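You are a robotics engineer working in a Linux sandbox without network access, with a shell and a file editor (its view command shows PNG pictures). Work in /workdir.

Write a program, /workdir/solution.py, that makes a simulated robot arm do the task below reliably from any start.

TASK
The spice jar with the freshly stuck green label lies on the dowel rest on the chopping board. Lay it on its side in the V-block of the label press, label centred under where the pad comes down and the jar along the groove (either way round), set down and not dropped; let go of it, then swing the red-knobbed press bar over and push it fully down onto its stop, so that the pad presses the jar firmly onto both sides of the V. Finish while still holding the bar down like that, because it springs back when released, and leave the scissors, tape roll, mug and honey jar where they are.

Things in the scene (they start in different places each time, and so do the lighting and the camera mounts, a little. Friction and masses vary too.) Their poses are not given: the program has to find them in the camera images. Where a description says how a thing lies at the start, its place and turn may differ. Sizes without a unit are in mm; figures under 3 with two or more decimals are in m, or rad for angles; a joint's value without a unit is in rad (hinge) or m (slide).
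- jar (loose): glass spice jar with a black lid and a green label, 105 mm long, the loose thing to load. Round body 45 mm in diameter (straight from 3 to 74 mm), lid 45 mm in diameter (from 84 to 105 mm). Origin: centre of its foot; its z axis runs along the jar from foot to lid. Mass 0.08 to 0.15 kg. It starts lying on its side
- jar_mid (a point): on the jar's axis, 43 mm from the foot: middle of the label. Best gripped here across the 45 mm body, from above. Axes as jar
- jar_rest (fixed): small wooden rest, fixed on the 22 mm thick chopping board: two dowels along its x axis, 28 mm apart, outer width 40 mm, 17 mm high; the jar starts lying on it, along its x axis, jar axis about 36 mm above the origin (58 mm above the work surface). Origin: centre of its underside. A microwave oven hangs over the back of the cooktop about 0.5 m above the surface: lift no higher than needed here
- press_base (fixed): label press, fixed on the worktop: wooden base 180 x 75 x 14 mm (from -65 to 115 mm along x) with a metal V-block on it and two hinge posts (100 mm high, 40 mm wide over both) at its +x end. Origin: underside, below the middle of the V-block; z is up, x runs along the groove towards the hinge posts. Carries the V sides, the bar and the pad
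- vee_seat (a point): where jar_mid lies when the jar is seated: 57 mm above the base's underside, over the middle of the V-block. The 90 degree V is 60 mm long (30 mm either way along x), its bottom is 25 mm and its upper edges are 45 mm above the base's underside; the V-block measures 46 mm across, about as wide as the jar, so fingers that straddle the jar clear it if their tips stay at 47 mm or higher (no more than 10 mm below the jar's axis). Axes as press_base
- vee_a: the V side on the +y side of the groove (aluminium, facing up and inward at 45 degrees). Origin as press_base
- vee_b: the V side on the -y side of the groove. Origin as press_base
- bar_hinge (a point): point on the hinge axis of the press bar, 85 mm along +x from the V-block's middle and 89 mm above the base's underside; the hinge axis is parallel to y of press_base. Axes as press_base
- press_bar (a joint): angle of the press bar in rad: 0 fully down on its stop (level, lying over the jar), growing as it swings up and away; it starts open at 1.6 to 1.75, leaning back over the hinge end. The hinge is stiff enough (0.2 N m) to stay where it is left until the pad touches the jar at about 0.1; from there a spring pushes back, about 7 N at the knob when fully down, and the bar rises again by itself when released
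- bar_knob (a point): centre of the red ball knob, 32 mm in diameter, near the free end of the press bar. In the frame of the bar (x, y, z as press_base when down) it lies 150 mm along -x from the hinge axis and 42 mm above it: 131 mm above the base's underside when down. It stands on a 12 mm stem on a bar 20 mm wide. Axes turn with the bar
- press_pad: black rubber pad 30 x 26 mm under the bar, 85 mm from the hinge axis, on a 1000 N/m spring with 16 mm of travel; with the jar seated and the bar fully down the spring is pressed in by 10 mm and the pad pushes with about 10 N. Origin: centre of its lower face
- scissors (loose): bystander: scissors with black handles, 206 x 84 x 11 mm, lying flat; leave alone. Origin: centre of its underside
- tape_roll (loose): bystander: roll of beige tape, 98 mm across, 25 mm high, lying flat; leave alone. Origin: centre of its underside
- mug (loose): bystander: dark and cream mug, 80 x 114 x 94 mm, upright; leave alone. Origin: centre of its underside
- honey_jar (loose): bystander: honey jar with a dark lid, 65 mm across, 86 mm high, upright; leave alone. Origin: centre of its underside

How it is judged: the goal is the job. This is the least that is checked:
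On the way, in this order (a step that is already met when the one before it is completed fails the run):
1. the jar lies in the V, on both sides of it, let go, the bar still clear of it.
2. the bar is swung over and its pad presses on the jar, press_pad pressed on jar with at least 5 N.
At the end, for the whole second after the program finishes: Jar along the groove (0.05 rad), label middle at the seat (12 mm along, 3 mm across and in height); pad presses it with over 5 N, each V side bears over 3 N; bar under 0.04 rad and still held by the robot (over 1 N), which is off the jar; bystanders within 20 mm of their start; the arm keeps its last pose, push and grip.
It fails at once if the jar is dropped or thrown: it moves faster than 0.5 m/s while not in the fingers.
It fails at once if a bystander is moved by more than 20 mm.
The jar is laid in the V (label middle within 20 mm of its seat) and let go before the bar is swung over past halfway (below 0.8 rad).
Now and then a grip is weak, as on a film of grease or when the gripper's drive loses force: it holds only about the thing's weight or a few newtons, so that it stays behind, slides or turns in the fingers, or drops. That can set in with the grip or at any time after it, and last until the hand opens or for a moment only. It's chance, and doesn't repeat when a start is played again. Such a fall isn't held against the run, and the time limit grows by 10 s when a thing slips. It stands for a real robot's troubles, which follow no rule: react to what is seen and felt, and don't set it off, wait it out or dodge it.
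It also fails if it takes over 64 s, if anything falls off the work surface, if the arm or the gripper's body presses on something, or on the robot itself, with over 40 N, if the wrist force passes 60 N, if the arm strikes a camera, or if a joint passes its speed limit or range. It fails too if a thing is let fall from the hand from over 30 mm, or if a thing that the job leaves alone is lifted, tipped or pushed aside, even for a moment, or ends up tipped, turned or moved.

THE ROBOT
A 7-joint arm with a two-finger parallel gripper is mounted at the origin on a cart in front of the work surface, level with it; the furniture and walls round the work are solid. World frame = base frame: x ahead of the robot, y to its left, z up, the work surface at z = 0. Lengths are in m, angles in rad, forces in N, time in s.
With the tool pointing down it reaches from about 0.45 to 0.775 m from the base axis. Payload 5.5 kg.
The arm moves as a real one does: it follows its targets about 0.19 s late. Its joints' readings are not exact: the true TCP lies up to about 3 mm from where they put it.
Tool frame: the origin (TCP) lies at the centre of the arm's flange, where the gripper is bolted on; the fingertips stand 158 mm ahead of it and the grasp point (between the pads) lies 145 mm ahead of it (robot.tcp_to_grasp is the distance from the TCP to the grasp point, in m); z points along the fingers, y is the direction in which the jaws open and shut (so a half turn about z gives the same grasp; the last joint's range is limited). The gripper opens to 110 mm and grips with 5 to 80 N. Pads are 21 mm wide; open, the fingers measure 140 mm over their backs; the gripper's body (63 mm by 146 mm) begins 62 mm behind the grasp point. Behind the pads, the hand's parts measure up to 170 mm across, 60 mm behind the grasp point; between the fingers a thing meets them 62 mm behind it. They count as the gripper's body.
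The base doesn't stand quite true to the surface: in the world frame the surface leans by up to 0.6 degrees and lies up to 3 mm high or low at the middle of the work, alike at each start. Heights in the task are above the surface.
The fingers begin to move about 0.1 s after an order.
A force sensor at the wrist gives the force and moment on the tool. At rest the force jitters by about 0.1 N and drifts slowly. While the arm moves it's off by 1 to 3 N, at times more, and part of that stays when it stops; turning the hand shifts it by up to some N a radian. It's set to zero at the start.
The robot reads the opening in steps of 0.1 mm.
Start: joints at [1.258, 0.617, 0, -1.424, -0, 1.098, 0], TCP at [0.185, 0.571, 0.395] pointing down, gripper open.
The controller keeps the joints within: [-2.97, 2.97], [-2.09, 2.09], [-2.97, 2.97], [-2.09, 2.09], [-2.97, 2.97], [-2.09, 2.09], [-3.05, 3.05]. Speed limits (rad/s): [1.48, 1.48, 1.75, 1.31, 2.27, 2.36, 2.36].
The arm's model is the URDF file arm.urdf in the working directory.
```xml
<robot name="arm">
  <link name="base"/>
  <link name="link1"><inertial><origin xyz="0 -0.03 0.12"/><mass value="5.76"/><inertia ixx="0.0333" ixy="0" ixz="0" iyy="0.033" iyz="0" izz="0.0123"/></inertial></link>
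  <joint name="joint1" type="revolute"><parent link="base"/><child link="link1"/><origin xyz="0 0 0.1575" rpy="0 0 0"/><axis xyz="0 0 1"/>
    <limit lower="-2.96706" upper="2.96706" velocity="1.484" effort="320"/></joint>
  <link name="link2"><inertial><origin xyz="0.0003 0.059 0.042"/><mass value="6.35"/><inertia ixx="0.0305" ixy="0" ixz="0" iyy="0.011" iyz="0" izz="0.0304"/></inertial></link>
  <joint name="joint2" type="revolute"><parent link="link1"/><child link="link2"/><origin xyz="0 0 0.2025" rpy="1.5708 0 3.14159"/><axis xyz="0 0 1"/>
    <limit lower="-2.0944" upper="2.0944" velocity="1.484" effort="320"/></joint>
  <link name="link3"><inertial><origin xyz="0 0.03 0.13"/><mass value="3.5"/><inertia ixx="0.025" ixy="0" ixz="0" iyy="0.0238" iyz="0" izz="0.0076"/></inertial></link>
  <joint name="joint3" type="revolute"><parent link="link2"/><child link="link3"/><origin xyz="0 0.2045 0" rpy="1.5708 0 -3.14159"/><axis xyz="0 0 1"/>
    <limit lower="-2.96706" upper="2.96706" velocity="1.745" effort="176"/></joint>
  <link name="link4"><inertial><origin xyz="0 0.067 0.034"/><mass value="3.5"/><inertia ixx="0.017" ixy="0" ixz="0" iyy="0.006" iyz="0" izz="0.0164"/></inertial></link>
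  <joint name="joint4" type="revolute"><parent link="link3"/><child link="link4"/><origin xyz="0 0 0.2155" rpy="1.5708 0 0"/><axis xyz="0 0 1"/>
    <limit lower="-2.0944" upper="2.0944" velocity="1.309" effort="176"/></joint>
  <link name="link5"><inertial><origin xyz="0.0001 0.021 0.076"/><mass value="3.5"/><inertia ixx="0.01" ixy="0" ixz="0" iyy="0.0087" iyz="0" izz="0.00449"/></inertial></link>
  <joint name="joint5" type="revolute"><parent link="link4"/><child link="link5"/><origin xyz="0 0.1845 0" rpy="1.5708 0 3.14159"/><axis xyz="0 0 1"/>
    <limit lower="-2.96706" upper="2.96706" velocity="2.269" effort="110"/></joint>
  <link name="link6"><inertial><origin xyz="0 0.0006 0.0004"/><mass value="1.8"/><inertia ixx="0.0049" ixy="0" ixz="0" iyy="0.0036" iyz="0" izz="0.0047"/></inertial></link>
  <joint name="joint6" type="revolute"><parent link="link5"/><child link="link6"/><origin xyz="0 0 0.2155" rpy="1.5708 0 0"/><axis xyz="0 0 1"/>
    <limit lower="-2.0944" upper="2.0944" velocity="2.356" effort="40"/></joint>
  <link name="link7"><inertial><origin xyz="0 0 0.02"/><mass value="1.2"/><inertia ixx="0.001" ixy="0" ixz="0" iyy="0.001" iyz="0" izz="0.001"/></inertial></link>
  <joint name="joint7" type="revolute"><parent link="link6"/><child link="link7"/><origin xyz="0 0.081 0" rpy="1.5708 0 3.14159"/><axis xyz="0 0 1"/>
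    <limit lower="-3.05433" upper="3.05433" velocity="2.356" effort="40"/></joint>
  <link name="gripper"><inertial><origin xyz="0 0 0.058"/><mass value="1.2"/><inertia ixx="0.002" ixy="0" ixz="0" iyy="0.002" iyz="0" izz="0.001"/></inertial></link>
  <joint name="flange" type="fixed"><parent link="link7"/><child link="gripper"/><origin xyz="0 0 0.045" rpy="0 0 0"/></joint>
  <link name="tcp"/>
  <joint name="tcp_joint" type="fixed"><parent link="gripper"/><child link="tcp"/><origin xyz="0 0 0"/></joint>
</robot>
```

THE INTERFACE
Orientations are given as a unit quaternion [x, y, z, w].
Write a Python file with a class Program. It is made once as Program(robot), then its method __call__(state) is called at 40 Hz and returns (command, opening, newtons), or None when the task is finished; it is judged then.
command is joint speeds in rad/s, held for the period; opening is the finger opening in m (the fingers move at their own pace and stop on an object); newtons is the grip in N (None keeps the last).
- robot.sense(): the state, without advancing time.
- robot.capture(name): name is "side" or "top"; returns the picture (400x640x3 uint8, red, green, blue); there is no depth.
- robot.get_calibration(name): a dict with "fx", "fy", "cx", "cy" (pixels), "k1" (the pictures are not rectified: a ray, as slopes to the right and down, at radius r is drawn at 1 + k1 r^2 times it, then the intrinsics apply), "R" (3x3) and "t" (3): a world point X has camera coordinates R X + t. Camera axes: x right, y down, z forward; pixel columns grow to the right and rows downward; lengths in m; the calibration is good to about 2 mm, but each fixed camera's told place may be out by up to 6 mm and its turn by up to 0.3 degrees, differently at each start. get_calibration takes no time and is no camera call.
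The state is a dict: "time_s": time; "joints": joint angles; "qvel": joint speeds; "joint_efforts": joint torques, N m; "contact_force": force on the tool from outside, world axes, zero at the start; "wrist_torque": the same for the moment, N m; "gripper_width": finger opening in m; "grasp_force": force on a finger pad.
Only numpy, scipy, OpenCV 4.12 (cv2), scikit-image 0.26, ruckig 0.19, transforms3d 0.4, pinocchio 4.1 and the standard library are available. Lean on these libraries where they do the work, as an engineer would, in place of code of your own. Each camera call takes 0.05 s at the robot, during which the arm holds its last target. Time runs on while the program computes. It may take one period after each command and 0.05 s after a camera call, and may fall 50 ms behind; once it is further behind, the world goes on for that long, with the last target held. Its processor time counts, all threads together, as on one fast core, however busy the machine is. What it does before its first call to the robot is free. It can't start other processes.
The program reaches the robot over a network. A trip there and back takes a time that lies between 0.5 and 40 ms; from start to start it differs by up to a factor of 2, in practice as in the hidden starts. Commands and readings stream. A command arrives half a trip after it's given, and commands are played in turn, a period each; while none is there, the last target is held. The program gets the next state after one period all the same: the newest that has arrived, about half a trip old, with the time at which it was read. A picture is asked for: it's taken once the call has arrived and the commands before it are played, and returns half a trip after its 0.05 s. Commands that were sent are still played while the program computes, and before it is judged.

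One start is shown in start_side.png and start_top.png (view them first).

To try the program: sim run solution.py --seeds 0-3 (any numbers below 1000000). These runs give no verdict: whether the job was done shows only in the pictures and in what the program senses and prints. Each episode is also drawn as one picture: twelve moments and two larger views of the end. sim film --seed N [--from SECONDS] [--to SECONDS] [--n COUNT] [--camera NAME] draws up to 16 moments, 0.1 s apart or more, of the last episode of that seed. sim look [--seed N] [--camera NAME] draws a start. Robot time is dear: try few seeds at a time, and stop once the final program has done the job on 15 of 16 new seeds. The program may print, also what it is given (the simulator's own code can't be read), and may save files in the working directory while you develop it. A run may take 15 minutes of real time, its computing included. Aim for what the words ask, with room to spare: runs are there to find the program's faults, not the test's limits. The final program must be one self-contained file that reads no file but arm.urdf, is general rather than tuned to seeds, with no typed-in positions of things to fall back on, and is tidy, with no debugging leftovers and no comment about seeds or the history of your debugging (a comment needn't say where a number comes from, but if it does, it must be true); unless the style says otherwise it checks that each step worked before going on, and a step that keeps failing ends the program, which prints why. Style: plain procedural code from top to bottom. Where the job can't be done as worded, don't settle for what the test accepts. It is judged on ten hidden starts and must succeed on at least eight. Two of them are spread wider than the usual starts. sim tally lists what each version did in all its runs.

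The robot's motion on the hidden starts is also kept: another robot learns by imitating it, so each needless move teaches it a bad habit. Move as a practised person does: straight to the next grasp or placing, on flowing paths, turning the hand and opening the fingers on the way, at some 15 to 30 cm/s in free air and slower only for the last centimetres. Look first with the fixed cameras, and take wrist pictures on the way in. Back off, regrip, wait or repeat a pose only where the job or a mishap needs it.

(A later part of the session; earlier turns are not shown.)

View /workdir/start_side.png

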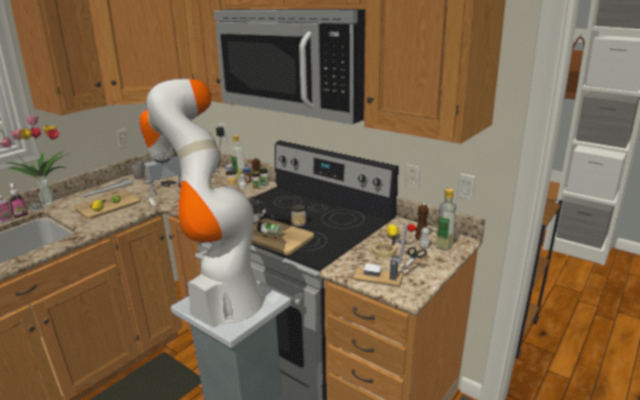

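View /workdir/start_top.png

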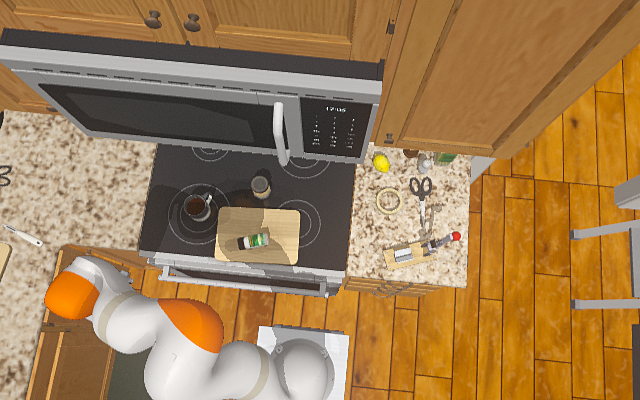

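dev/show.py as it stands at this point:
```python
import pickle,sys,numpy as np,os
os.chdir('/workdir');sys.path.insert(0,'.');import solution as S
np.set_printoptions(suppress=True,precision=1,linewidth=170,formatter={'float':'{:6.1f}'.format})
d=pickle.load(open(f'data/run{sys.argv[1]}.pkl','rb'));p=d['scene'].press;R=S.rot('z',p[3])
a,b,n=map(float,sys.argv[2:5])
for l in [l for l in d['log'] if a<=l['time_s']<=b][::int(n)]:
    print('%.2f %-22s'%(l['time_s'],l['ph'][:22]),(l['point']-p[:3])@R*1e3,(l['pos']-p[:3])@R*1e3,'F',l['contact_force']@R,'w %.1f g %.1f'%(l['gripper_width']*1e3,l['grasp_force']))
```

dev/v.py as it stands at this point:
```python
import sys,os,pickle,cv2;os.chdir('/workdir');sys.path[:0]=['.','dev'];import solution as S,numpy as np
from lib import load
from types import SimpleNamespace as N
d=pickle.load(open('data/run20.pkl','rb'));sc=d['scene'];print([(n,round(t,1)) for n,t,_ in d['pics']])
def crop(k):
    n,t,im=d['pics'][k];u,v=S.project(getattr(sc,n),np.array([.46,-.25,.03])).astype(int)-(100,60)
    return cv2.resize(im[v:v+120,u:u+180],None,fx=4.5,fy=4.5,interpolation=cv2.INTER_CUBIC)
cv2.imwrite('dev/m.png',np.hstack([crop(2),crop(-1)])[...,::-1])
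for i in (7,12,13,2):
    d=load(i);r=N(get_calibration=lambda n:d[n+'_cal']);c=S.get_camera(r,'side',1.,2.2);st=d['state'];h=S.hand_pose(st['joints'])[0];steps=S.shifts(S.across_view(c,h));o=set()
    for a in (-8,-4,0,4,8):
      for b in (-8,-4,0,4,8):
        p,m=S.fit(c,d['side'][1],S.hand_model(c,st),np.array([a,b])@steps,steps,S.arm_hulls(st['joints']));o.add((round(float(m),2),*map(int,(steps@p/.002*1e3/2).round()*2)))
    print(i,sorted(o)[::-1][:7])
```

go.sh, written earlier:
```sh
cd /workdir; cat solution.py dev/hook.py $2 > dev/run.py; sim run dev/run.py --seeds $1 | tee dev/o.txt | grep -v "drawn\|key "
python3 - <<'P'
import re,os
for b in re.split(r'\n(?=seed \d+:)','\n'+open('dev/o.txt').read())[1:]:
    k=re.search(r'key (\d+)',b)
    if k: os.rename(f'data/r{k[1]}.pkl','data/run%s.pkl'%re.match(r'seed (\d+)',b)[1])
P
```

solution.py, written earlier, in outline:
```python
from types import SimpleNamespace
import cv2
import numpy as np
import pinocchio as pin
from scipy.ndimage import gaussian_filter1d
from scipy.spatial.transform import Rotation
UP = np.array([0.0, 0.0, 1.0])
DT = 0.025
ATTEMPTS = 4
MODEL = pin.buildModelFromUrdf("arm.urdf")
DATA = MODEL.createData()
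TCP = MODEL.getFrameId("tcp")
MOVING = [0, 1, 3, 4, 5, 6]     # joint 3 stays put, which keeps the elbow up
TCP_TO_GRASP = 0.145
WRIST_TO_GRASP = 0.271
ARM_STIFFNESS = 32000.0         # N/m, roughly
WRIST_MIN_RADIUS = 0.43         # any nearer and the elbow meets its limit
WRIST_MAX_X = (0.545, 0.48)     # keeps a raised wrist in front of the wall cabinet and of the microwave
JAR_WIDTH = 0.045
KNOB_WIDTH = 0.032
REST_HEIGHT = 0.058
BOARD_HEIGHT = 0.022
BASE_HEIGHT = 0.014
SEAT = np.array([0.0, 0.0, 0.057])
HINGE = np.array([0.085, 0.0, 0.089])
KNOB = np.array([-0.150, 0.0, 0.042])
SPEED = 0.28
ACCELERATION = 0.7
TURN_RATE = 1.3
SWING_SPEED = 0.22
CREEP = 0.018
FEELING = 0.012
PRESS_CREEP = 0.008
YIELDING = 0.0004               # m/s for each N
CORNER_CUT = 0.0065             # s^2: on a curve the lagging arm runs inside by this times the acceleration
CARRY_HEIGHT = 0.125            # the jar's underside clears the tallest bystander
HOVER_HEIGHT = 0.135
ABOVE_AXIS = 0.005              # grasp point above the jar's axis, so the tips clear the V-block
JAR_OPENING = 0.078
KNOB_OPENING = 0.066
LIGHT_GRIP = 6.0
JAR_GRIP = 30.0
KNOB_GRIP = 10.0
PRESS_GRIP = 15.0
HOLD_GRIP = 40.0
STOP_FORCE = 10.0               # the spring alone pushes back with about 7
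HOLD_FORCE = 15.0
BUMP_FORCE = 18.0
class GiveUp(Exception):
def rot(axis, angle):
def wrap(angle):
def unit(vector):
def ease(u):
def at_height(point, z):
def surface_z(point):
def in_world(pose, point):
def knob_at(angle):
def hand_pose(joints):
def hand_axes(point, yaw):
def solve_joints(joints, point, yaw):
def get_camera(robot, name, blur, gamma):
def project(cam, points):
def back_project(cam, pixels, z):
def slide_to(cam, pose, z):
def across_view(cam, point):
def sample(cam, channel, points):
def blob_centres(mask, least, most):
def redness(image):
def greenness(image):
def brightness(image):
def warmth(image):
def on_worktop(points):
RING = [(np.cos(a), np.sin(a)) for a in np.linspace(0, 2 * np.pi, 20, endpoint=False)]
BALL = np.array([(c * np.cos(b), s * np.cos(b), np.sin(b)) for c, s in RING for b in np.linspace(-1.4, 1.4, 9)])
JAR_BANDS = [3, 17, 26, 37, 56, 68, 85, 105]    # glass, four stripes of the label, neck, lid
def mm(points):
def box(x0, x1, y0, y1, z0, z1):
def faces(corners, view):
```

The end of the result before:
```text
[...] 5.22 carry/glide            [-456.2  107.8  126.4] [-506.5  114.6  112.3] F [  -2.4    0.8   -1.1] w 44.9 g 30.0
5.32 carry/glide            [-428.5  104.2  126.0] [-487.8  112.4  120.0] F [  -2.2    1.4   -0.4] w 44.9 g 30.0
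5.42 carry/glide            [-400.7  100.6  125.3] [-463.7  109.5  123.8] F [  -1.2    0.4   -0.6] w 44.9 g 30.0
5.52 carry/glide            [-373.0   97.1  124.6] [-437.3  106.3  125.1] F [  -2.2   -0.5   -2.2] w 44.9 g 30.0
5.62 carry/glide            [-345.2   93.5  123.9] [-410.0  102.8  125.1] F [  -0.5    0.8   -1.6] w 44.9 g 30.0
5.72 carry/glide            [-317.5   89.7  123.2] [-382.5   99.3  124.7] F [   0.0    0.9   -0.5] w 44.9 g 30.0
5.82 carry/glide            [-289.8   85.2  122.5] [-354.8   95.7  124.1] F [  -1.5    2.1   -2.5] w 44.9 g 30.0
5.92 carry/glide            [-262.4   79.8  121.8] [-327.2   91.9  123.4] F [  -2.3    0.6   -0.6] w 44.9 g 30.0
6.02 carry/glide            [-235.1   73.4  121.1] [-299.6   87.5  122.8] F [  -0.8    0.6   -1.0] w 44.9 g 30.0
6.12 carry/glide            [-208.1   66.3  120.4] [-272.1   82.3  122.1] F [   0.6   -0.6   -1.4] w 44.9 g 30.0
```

```bash
cd /workdir; python3 -m pyflakes solution.py; awk 'length>120{print FNR}' solution.py; sim run solution.py --seeds 100-107; sim run solution.py --seeds 108-115
```

```text
seed 100: ran (12.96 s, 0.34 s of it while the program computed)
  peaks (forces smoothed over 0.04 s; joint_speed as a share of its limit): {'wrist_N': 24.56, 'joint_speed': 0.75}
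  printed:
    the jar lies -1.9 mm along the groove from its seat and +1.5 mm above it
    done: holding the bar on its stop with 18 N
seed 101: ran (13.24 s, 0.33 s of it while the program computed)
  peaks (forces smoothed over 0.04 s; joint_speed as a share of its limit): {'wrist_N': 25.01, 'joint_speed': 0.62}
  printed:
    the jar lies -0.4 mm along the groove from its seat and +3.4 mm above it
    done: holding the bar on its stop with 17 N
seed 102: ran (13.17 s, 0.35 s of it while the program computed)
  peaks (forces smoothed over 0.04 s; joint_speed as a share of its limit): {'wrist_N': 23.08, 'joint_speed': 0.59}
  printed:
    the jar lies +4.4 mm along the groove from its seat and +2.7 mm above it
    done: holding the bar on its stop with 16 N
seed 103: ran (12.9 s, 0.36 s of it while the program computed)
  peaks (forces smoothed over 0.04 s; joint_speed as a share of its limit): {'wrist_N': 24.24, 'joint_speed': 0.63}
  printed:
    the jar lies -2.6 mm along the groove from its seat and +2.2 mm above it
    done: holding the bar on its stop with 16 N
seed 104: ran (13.25 s, 0.33 s of it while the program computed)
  peaks (forces smoothed over 0.04 s; joint_speed as a share of its limit): {'wrist_N': 21.65, 'joint_speed': 0.46}
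  printed:
    the jar lies -2.1 mm along the groove from its seat and +2.4 mm above it
    done: holding the bar on its stop with 14 N
seed 105: ran (12.82 s, 0.35 s of it while the program computed)
  peaks (forces smoothed over 0.04 s; joint_speed as a share of its limit): {'wrist_N': 25.49, 'joint_speed': 0.5}
  printed:
    the jar lies -1.2 mm along the groove from its seat and +2.1 mm above it
    done: holding the bar on its stop with 18 N
seed 106: ran (12.82 s, 0.34 s of it while the program computed)
  peaks (forces smoothed over 0.04 s; joint_speed as a share of its limit): {'wrist_N': 25.56, 'joint_speed': 0.73}
  printed:
    the jar lies +2.2 mm along the groove from its seat and -0.2 mm above it
    done: holding the bar on its stop with 17 N
seed 107: ran (13.12 s, 0.29 s of it while the program computed)
  peaks (forces smoothed over 0.04 s; joint_speed as a share of its limit): {'wrist_N': 25.59, 'joint_speed': 0.75}
  printed:
    the jar lies +1.2 mm along the groove from its seat and +1.7 mm above it
    done: holding the bar on its stop with 17 N
seed 100 drawn, picture: /workdir/pics/film_61_100.png
seed 101 drawn, picture: /workdir/pics/film_61_101.png
seed 102 drawn, picture: /workdir/pics/film_61_102.png
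seed 103 drawn, picture: /workdir/pics/film_61_103.png
seed 104 drawn, picture: /workdir/pics/film_61_104.png
seed 105 drawn, picture: /workdir/pics/film_61_105.png
seed 106 drawn, picture: /workdir/pics/film_61_106.png
seed 107 drawn, picture: /workdir/pics/film_61_107.png
8 run
seed 108: ran (13.21 s, 0.34 s of it while the program computed)
  peaks (forces smoothed over 0.04 s; joint_speed as a share of its limit): {'wrist_N': 21.89, 'joint_speed': 0.52}
  printed:
    the jar lies -1.2 mm along the groove from its seat and +0.7 mm above it
    done: holding the bar on its stop with 15 N
seed 109: ran (13.56 s, 0.35 s of it while the program computed)
  peaks (forces smoothed over 0.04 s; joint_speed as a share of its limit): {'wrist_N': 24.84, 'joint_speed': 0.46}
  printed:
    the jar lies -2.9 mm along the groove from its seat and +1.2 mm above it
    done: holding the bar on its stop with 16 N
seed 110: ran (14.16 s, 0.39 s of it while the program computed)
  peaks (forces smoothed over 0.04 s; joint_speed as a share of its limit): {'wrist_N': 22.05, 'joint_speed': 0.66}
  printed:
    the grip feels weak
    the jar lies -2.1 mm along the groove from its seat and +3.1 mm above it
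    done: holding the bar on its stop with 16 N
seed 111: ran (12.92 s, 0.35 s of it while the program computed)
  peaks (forces smoothed over 0.04 s; joint_speed as a share of its limit): {'wrist_N': 24.14, 'joint_speed': 0.51}
  printed:
    the jar lies -0.9 mm along the groove from its seat and -0.7 mm above it
    done: holding the bar on its stop with 16 N
seed 112: ran (12.9 s, 0.28 s of it while the program computed)
  peaks (forces smoothed over 0.04 s; joint_speed as a share of its limit): {'wrist_N': 24.71, 'joint_speed': 0.52}
  printed:
    the jar lies +0.0 mm along the groove from its seat and -0.5 mm above it
    done: holding the bar on its stop with 14 N
seed 113: ran (13.5 s, 0.29 s of it while the program computed)
  peaks (forces smoothed over 0.04 s; joint_speed as a share of its limit): {'wrist_N': 23.89, 'joint_speed': 0.58}
  printed:
    the jar lies +0.2 mm along the groove from its seat and +0.3 mm above it
    done: holding the bar on its stop with 17 N
seed 114: ran (47.22 s, 0.92 s of it while the program computed)
  peaks (forces smoothed over 0.04 s; joint_speed as a share of its limit): {'wrist_N': 52.49, 'joint_speed': 0.73}
  printed:
    the jar lies -11.1 mm along the groove from its seat and +1.6 mm above it
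    the jar isn't seated
    the jar lies -9.8 mm along the groove from its seat and +1.3 mm above it
    the jar isn't seated
    the jar isn't seated
    the jar lies +1.5 mm along the groove from its seat and +1.3 mm above it
    done: holding the bar on its stop with 15 N
seed 115: ran (13.29 s, 0.33 s of it while the program computed)
  peaks (forces smoothed over 0.04 s; joint_speed as a share of its limit): {'wrist_N': 25.02, 'joint_speed': 0.74}
  printed:
    the jar lies -1.0 mm along the groove from its seat and +1.3 mm above it
    done: holding the bar on its stop with 18 N
seed 108 drawn, picture: /workdir/pics/film_69_108.png
seed 109 drawn, picture: /workdir/pics/film_69_109.png
seed 110 drawn, picture: /workdir/pics/film_69_110.png
seed 111 drawn, picture: /workdir/pics/film_69_111.png
seed 112 drawn, picture: /workdir/pics/film_69_112.png
seed 113 drawn, picture: /workdir/pics/film_69_113.png
seed 114 drawn, picture: /workdir/pics/film_69_114.png
seed 115 drawn, picture: /workdir/pics/film_69_115.png
8 run
```

```bash
cd /workdir; bash dev/go.sh 114; python3 - <<'E'
import sys,os,pickle,cv2;sys.path[:0]=['.','dev'];import solution as S,numpy as np
d=pickle.load(open('data/run114.pkl','rb'));sc=d['scene'];print([(n,round(t,1)) for n,t,_ in d['pics']],sc.side_shift)
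from types import SimpleNamespace as N
print(S.find_hand(sc.side,d['pics'][1][2],d['state']))
def crop(k):
    n,t,im=d['pics'][k];c=getattr(sc,n);sh=sc.side_shift if n=='side' else sc.top_shift
    u,v=S.project(c,sc.press[:3]+[0,-.05,.1]).astype(int)-(55,42)
    a=cv2.resize(im[v:v+84,u:u+110],None,fx=5,fy=5,interpolation=cv2.INTER_CUBIC)
    if k>5: return a
    for p in S.press_model(c,sc.press)(sc.press+sh) if k in(0,1) else []: cv2.polylines(a,[cv2.convexHull(((S.project(c,p)-(u,v)+.5)*5).astype(np.int32))],True,(0,0,255),1)
    return a
T=[crop(k) for k in range(min(9,len(d['pics'])))];T+=[T[0]*0]*(-len(T)%3)
cv2.imwrite('dev/m.png',np.vstack([np.hstack(T[i:i+3]) for i in range(0,len(T),3)])[...,::-1])
E
python3 dev/show.py 114 0 12 3 | grep "close_on\|set_down\|let_go"
```

View /workdir/dev/m.png

View /workdir/pics/film_69_114.png

```text
seed 114: stopped at 39.70 s: the force at the wrist passed 60 N (39.7 s, 0.83 s of it while the program computed)
  peaks (forces smoothed over 0.04 s; joint_speed as a share of its limit): {'wrist_N': 60.93, 'joint_speed': 0.73}
  printed:
    press [ 0.4431 -0.2839 -0.0033 -1.3231  1.7193] jar [0.4754 0.1379 0.0577 0.6234 0.    ] shift [-0.0024 -0.0005]
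    the jar lies -11.0 mm along the groove from its seat and +1.5 mm above it
    the jar isn't seated
    the jar lies -10.2 mm along the groove from its seat and +1.4 mm above it
    the jar isn't seated
    the jar lies -8.7 mm along the groove from its seat and +3.0 mm above it
    the jar isn't seated
1 run
Traceback (most recent call last):
  File "<stdin>", line 2, in <module>
FileNotFoundError: [Errno 2] No such file or directory: 'data/run114.pkl'
Traceback (most recent call last):
  File "/workdir/dev/show.py", line 4, in <module>
    d=pickle.load(open(f'data/run{sys.argv[1]}.pkl','rb'));p=d['scene'].press;R=S.rot('z',p[3])
                  ~~~~^^^^^^^^^^^^^^^^^^^^^^^^^^^^^^^^^^^
FileNotFoundError: [Errno 2] No such file or directory: 'data/run114.pkl'
```

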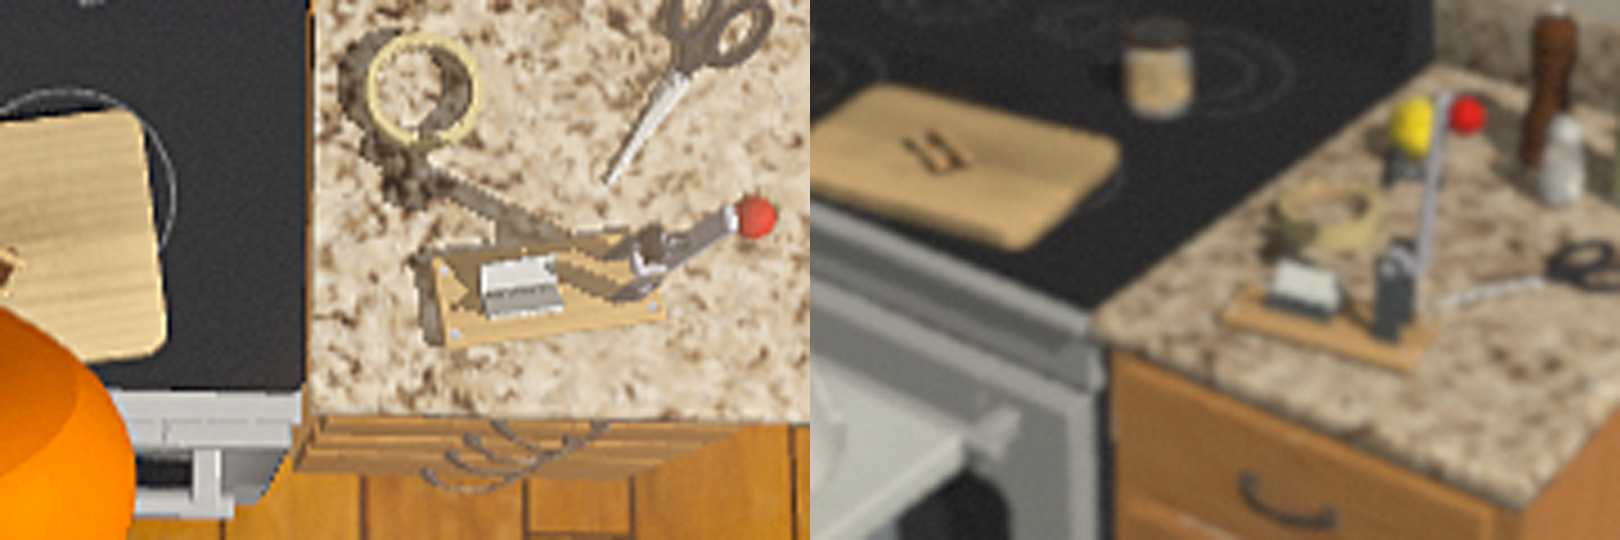

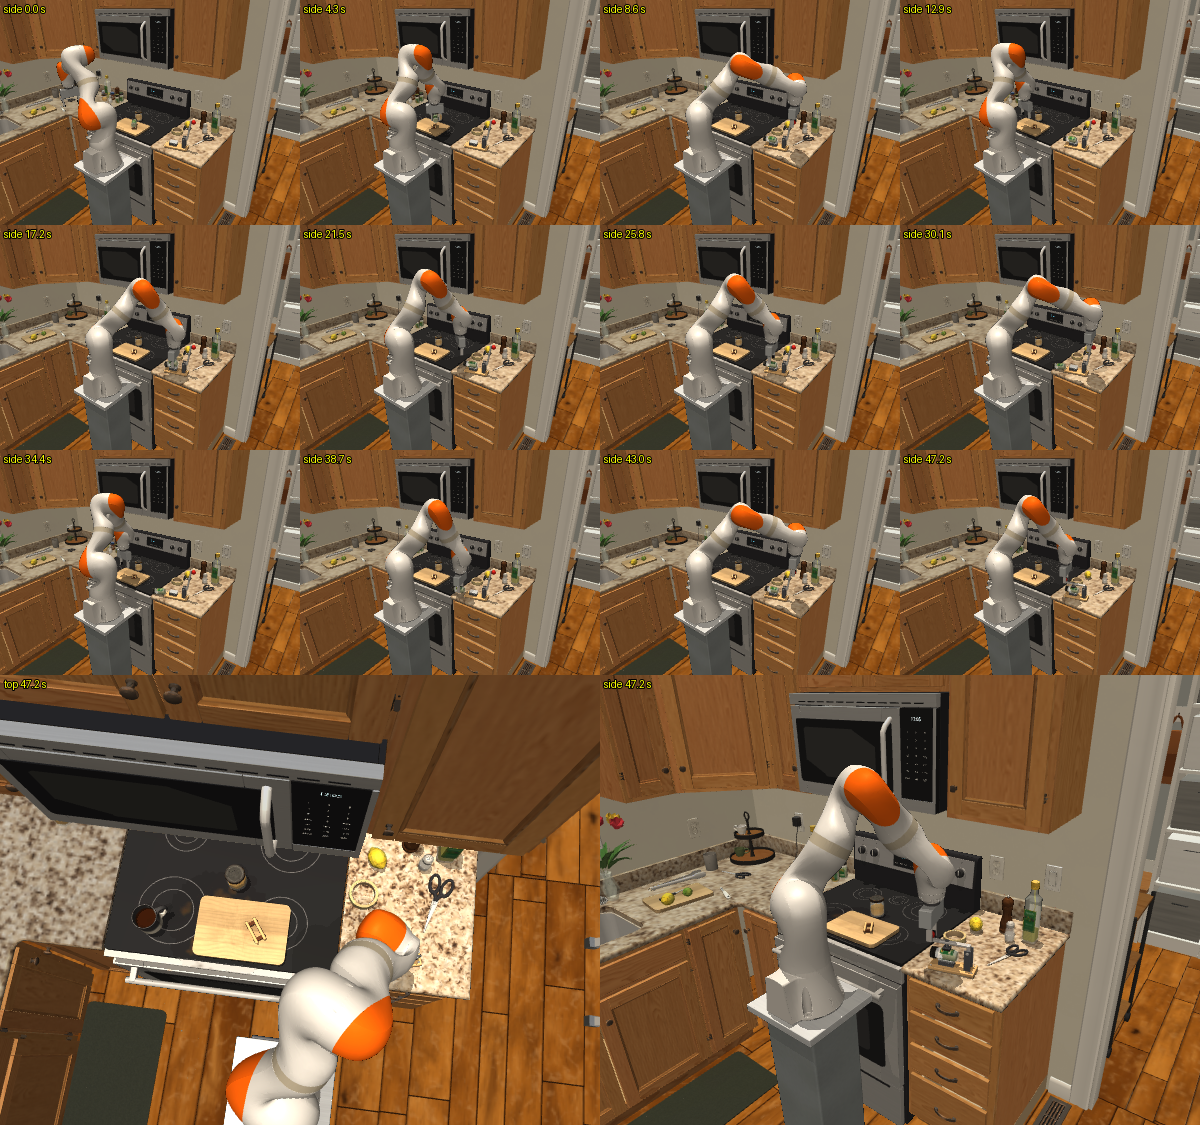

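```bash
cd /workdir; echo "ATTEMPTS=2" > dev/two.py; bash dev/go.sh 114 dev/two.py; cat > dev/v.py <<'E'
import sys,os,pickle,cv2;sys.path[:0]=['.','dev'];import solution as S,numpy as np
d=pickle.load(open('data/run114.pkl','rb'));sc=d['scene'];print([(n,round(t,1)) for n,t,_ in d['pics']],sc.side_shift)
print(S.find_hand(sc.side,d['pics'][1][2],d['state']))
def crop(k):
    n,t,im=d['pics'][k];c=getattr(sc,n);sh=sc.side_shift if n=='side' else sc.top_shift
    u,v=S.project(c,sc.press[:3]+[0,-.05,.1]).astype(int)-(50,38)
    a=cv2.resize(im[v:v+76,u:u+100],None,fx=6,fy=6,interpolation=cv2.INTER_CUBIC)
    j=np.r_[sc.press[:3]+sh[:3]+S.SEAT,sc.press[3]+np.pi,0]
    for p in S.press_model(c,sc.press)(sc.press+sh) if k in(0,1) else S.jar_model(c,j)(j) if k>3 else []: cv2.polylines(a,[cv2.convexHull(((S.project(c,p)-(u,v)+.5)*6).astype(np.int32))],True,(0,0,255),1)
    return a
T=[crop(k) for k in range(6)]
cv2.imwrite('dev/m.png',np.vstack([np.hstack(T[i:i+3]) for i in range(0,len(T),3)])[...,::-1])
E
python3 dev/v.py; python3 dev/show.py 114 0 22 3 | grep -A1 "close_on\|set_down\|let_go" | cut -c1-140
```

View /workdir/dev/m.png

```text
seed 114: ran (22.06 s, 0.52 s of it while the program computed)
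  peaks (forces smoothed over 0.04 s; joint_speed as a share of its limit): {'wrist_N': 40.51, 'joint_speed': 0.73}
  printed:
    press [ 0.4431 -0.2839 -0.0033 -1.3231  1.7193] jar [0.4754 0.1379 0.0577 0.6234 0.    ] shift [-0.0024 -0.0005]
    the jar lies -11.1 mm along the groove from its seat and +1.7 mm above it
    the jar isn't seated
    the jar lies -10.5 mm along the groove from its seat and +1.4 mm above it
    the jar isn't seated
    giving up: the jar could not be laid in the V
    end force [11.   6.3 -3.5] t 19.6667
1 run
[('top', 0), ('side', 0), ('side', 8.5), ('top', 11.9), ('top', 12.2), ('side', 19.6), ('side', 20.7)] [-0.0009956   0.00206512  0.0042143   0.          0.        ]
[-0.00095853  0.00210672  0.0033133   0.          0.        ]
3.27 pick_up/close_on/wait  [-401.0  134.8   65.9] [-401.3  134.7   72.1] F [  -0.2    0.3   -1.9] w 78.0 g 0.0
3.34 pick_up/close_on/wait  [-401.0  134.8   65.9] [-401.2  134.7   69.0] F [   0.4    0.3   -0.9] w 78.0 g 0.0
3.42 pick_up/close_on/wait  [-401.0  134.8   65.9] [-401.1  134.7   67.4] F [   0.3   -0.0   -0.3] w 74.9 g 0.0
3.49 pick_up/close_on/wait  [-401.0  134.8   65.9] [-401.0  134.8   66.6] F [   0.2    0.2   -0.1] w 52.0 g 0.0
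3.57 carry/glide            [-401.0  134.8   66.5] [-401.1  134.7   66.3] F [  -2.7   -2.0    6.2] w 45.3 g 6.0
--
6.27 set_down               [   0.0    0.0   69.1] [  -1.5    0.8   79.9] F [   0.5   -0.1   -1.3] w 44.9 g 30.0
6.34 set_down               [   0.0    0.0   67.8] [  -0.7    0.3   75.1] F [  -0.7   -0.0   -1.9] w 45.3 g 6.0
6.42 set_down               [   0.0    0.0   66.4] [  -0.3    0.2   72.1] F [  -0.1   -0.4   -1.7] w 45.3 g 6.0
6.49 set_down               [   0.0    0.0   65.1] [  -0.2    0.1   69.9] F [  -0.3    0.1   -0.3] w 45.3 g 6.0
6.57 set_down               [   0.0    1.4   68.0] [   0.1    0.5   68.5] F [  -0.1    6.1    6.4] w 45.3 g 6.0
6.64 set_down               [   0.0    2.7   66.7] [   0.1    0.7   67.7] F [  -0.3    4.3    5.5] w 45.3 g 6.0
6.72 let_go                 [   0.1    0.8   67.7] [   0.1    0.9   67.7] F [  -0.2    0.6    1.6] w 45.3 g 6.0
6.79 let_go                 [   0.1    0.8   67.7] [   0.0    1.5   67.4] F [  -0.2    1.1   -0.3] w 45.3 g 6.0
6.87 let_go                 [   0.1    0.8   67.7] [   0.1    1.4   67.4] F [   0.1    0.2   -0.1] w 45.6 g 0.2
6.94 let_go/wait            [   0.1    0.8   67.7] [   0.1    1.2   67.6] F [   0.3    0.6   -0.3] w 48.4 g 0.4
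7.02 reach_knob/glide       [   0.1    0.8   67.9] [   0.1    1.0   67.6] F [  -0.1   -0.3   -0.1] w 52.4 g 0.0
--
15.08 pick_up/close_on/wait  [ -13.0   -1.2   62.1] [ -13.3   -1.1   67.6] F [   0.0   -0.5   -0.6] w 78.0 g 0.0
15.16 pick_up/close_on/wait  [ -13.0   -1.2   62.1] [ -13.1   -1.2   64.7] F [  -0.4   -0.2   -0.6] w 78.0 g 0.0
15.23 pick_up/close_on/wait  [ -13.0   -1.2   62.1] [ -13.1   -1.2   63.3] F [  -0.0    0.3   -0.4] w 68.9 g 0.0
15.31 pick_up/close_on       [ -13.0   -1.2   62.7] [ -13.0   -1.1   62.7] F [  -0.3    0.9   -0.0] w 47.3 g 5.7
15.38 carry/glide            [ -13.0   -1.2   62.7] [ -13.0   -1.1   62.4] F [   0.3    1.4    0.7] w 47.3 g 5.7
--
16.58 set_down               [   0.0    0.0   68.7] [  -0.2   -0.0   77.9] F [  -0.7    0.0   -2.1] w 47.2 g 5.7
16.66 set_down               [   0.0    0.5   73.4] [  -0.1   -0.0   73.8] F [   1.7    3.1   -0.5] w 46.4 g 5.8
16.73 set_down               [   0.0    1.8   72.0] [  -0.0    0.1   71.3] F [   0.1    1.2   -1.1] w 46.3 g 5.9
16.81 set_down               [   0.0    3.2   70.7] [  -0.2    0.2   71.0] F [  -0.6    0.2   -0.6] w 46.3 g 5.9
16.88 set_down               [   0.0    4.5   69.3] [  -0.0    1.0   71.4] F [  -0.4    0.4   -0.1] w 46.3 g 5.8
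16.96 set_down               [   0.0    5.9   68.0] [   0.0    2.0   71.1] F [  -0.3    0.4   -0.6] w 46.3 g 5.8
17.03 set_down               [   0.0    7.2   66.6] [   0.0    3.2   70.3] F [  -0.4    0.5   -0.2] w 46.3 g 5.8
17.11 set_down               [   0.0    8.6   65.3] [   0.0    4.4   69.3] F [  -0.7    0.1   -0.5] w 46.3 g 5.8
17.18 set_down               [   0.0    9.9   63.9] [   0.0    5.7   68.1] F [  -0.2    0.1   -1.1] w 46.3 g 5.8
17.26 set_down               [   0.0   11.3   62.6] [   0.0    7.0   66.8] F [   0.4   -1.3   -0.6] w 46.3 g 5.8
17.33 set_down               [   0.0   12.6   61.2] [   0.0    8.3   65.5] F [  -0.7   -0.3   -0.3] w 46.1 g 5.8
17.41 set_down               [   0.0   14.0   59.9] [  -0.0    9.6   64.1] F [  -0.3   -1.0    0.3] w 45.9 g 5.8
17.48 set_down               [   0.0   15.3   58.5] [   0.0   11.0   62.8] F [  -0.3   -1.0    0.1] w 45.7 g 5.9
17.56 set_down               [   0.0   16.7   57.2] [  -0.0   12.3   61.4] F [  -0.3   -1.1   -0.2] w 45.6 g 5.9
17.63 set_down               [   0.0   18.0   55.8] [   0.0   13.7   60.1] F [  -0.2   -1.7    0.0] w 45.4 g 5.9
17.71 let_go                 [   0.0   14.1   59.6] [   0.0   14.6   58.8] F [  -1.9  -12.9   29.6] w 45.8 g 15.7
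17.78 let_go                 [   0.0   14.1   59.6] [   0.1   15.3   58.7] F [  -5.8   -9.8   36.6] w 47.5 g 19.9
17.86 let_go                 [   0.0   14.1   59.6] [   0.1   15.0   59.1] F [  -2.9   -3.4   15.1] w 47.1 g 12.5
17.93 reach_knob/glide       [   0.0   14.1   59.6] [   0.2   15.1   59.4] F [  -0.5    2.8    3.7] w 49.8 g 2.6
```

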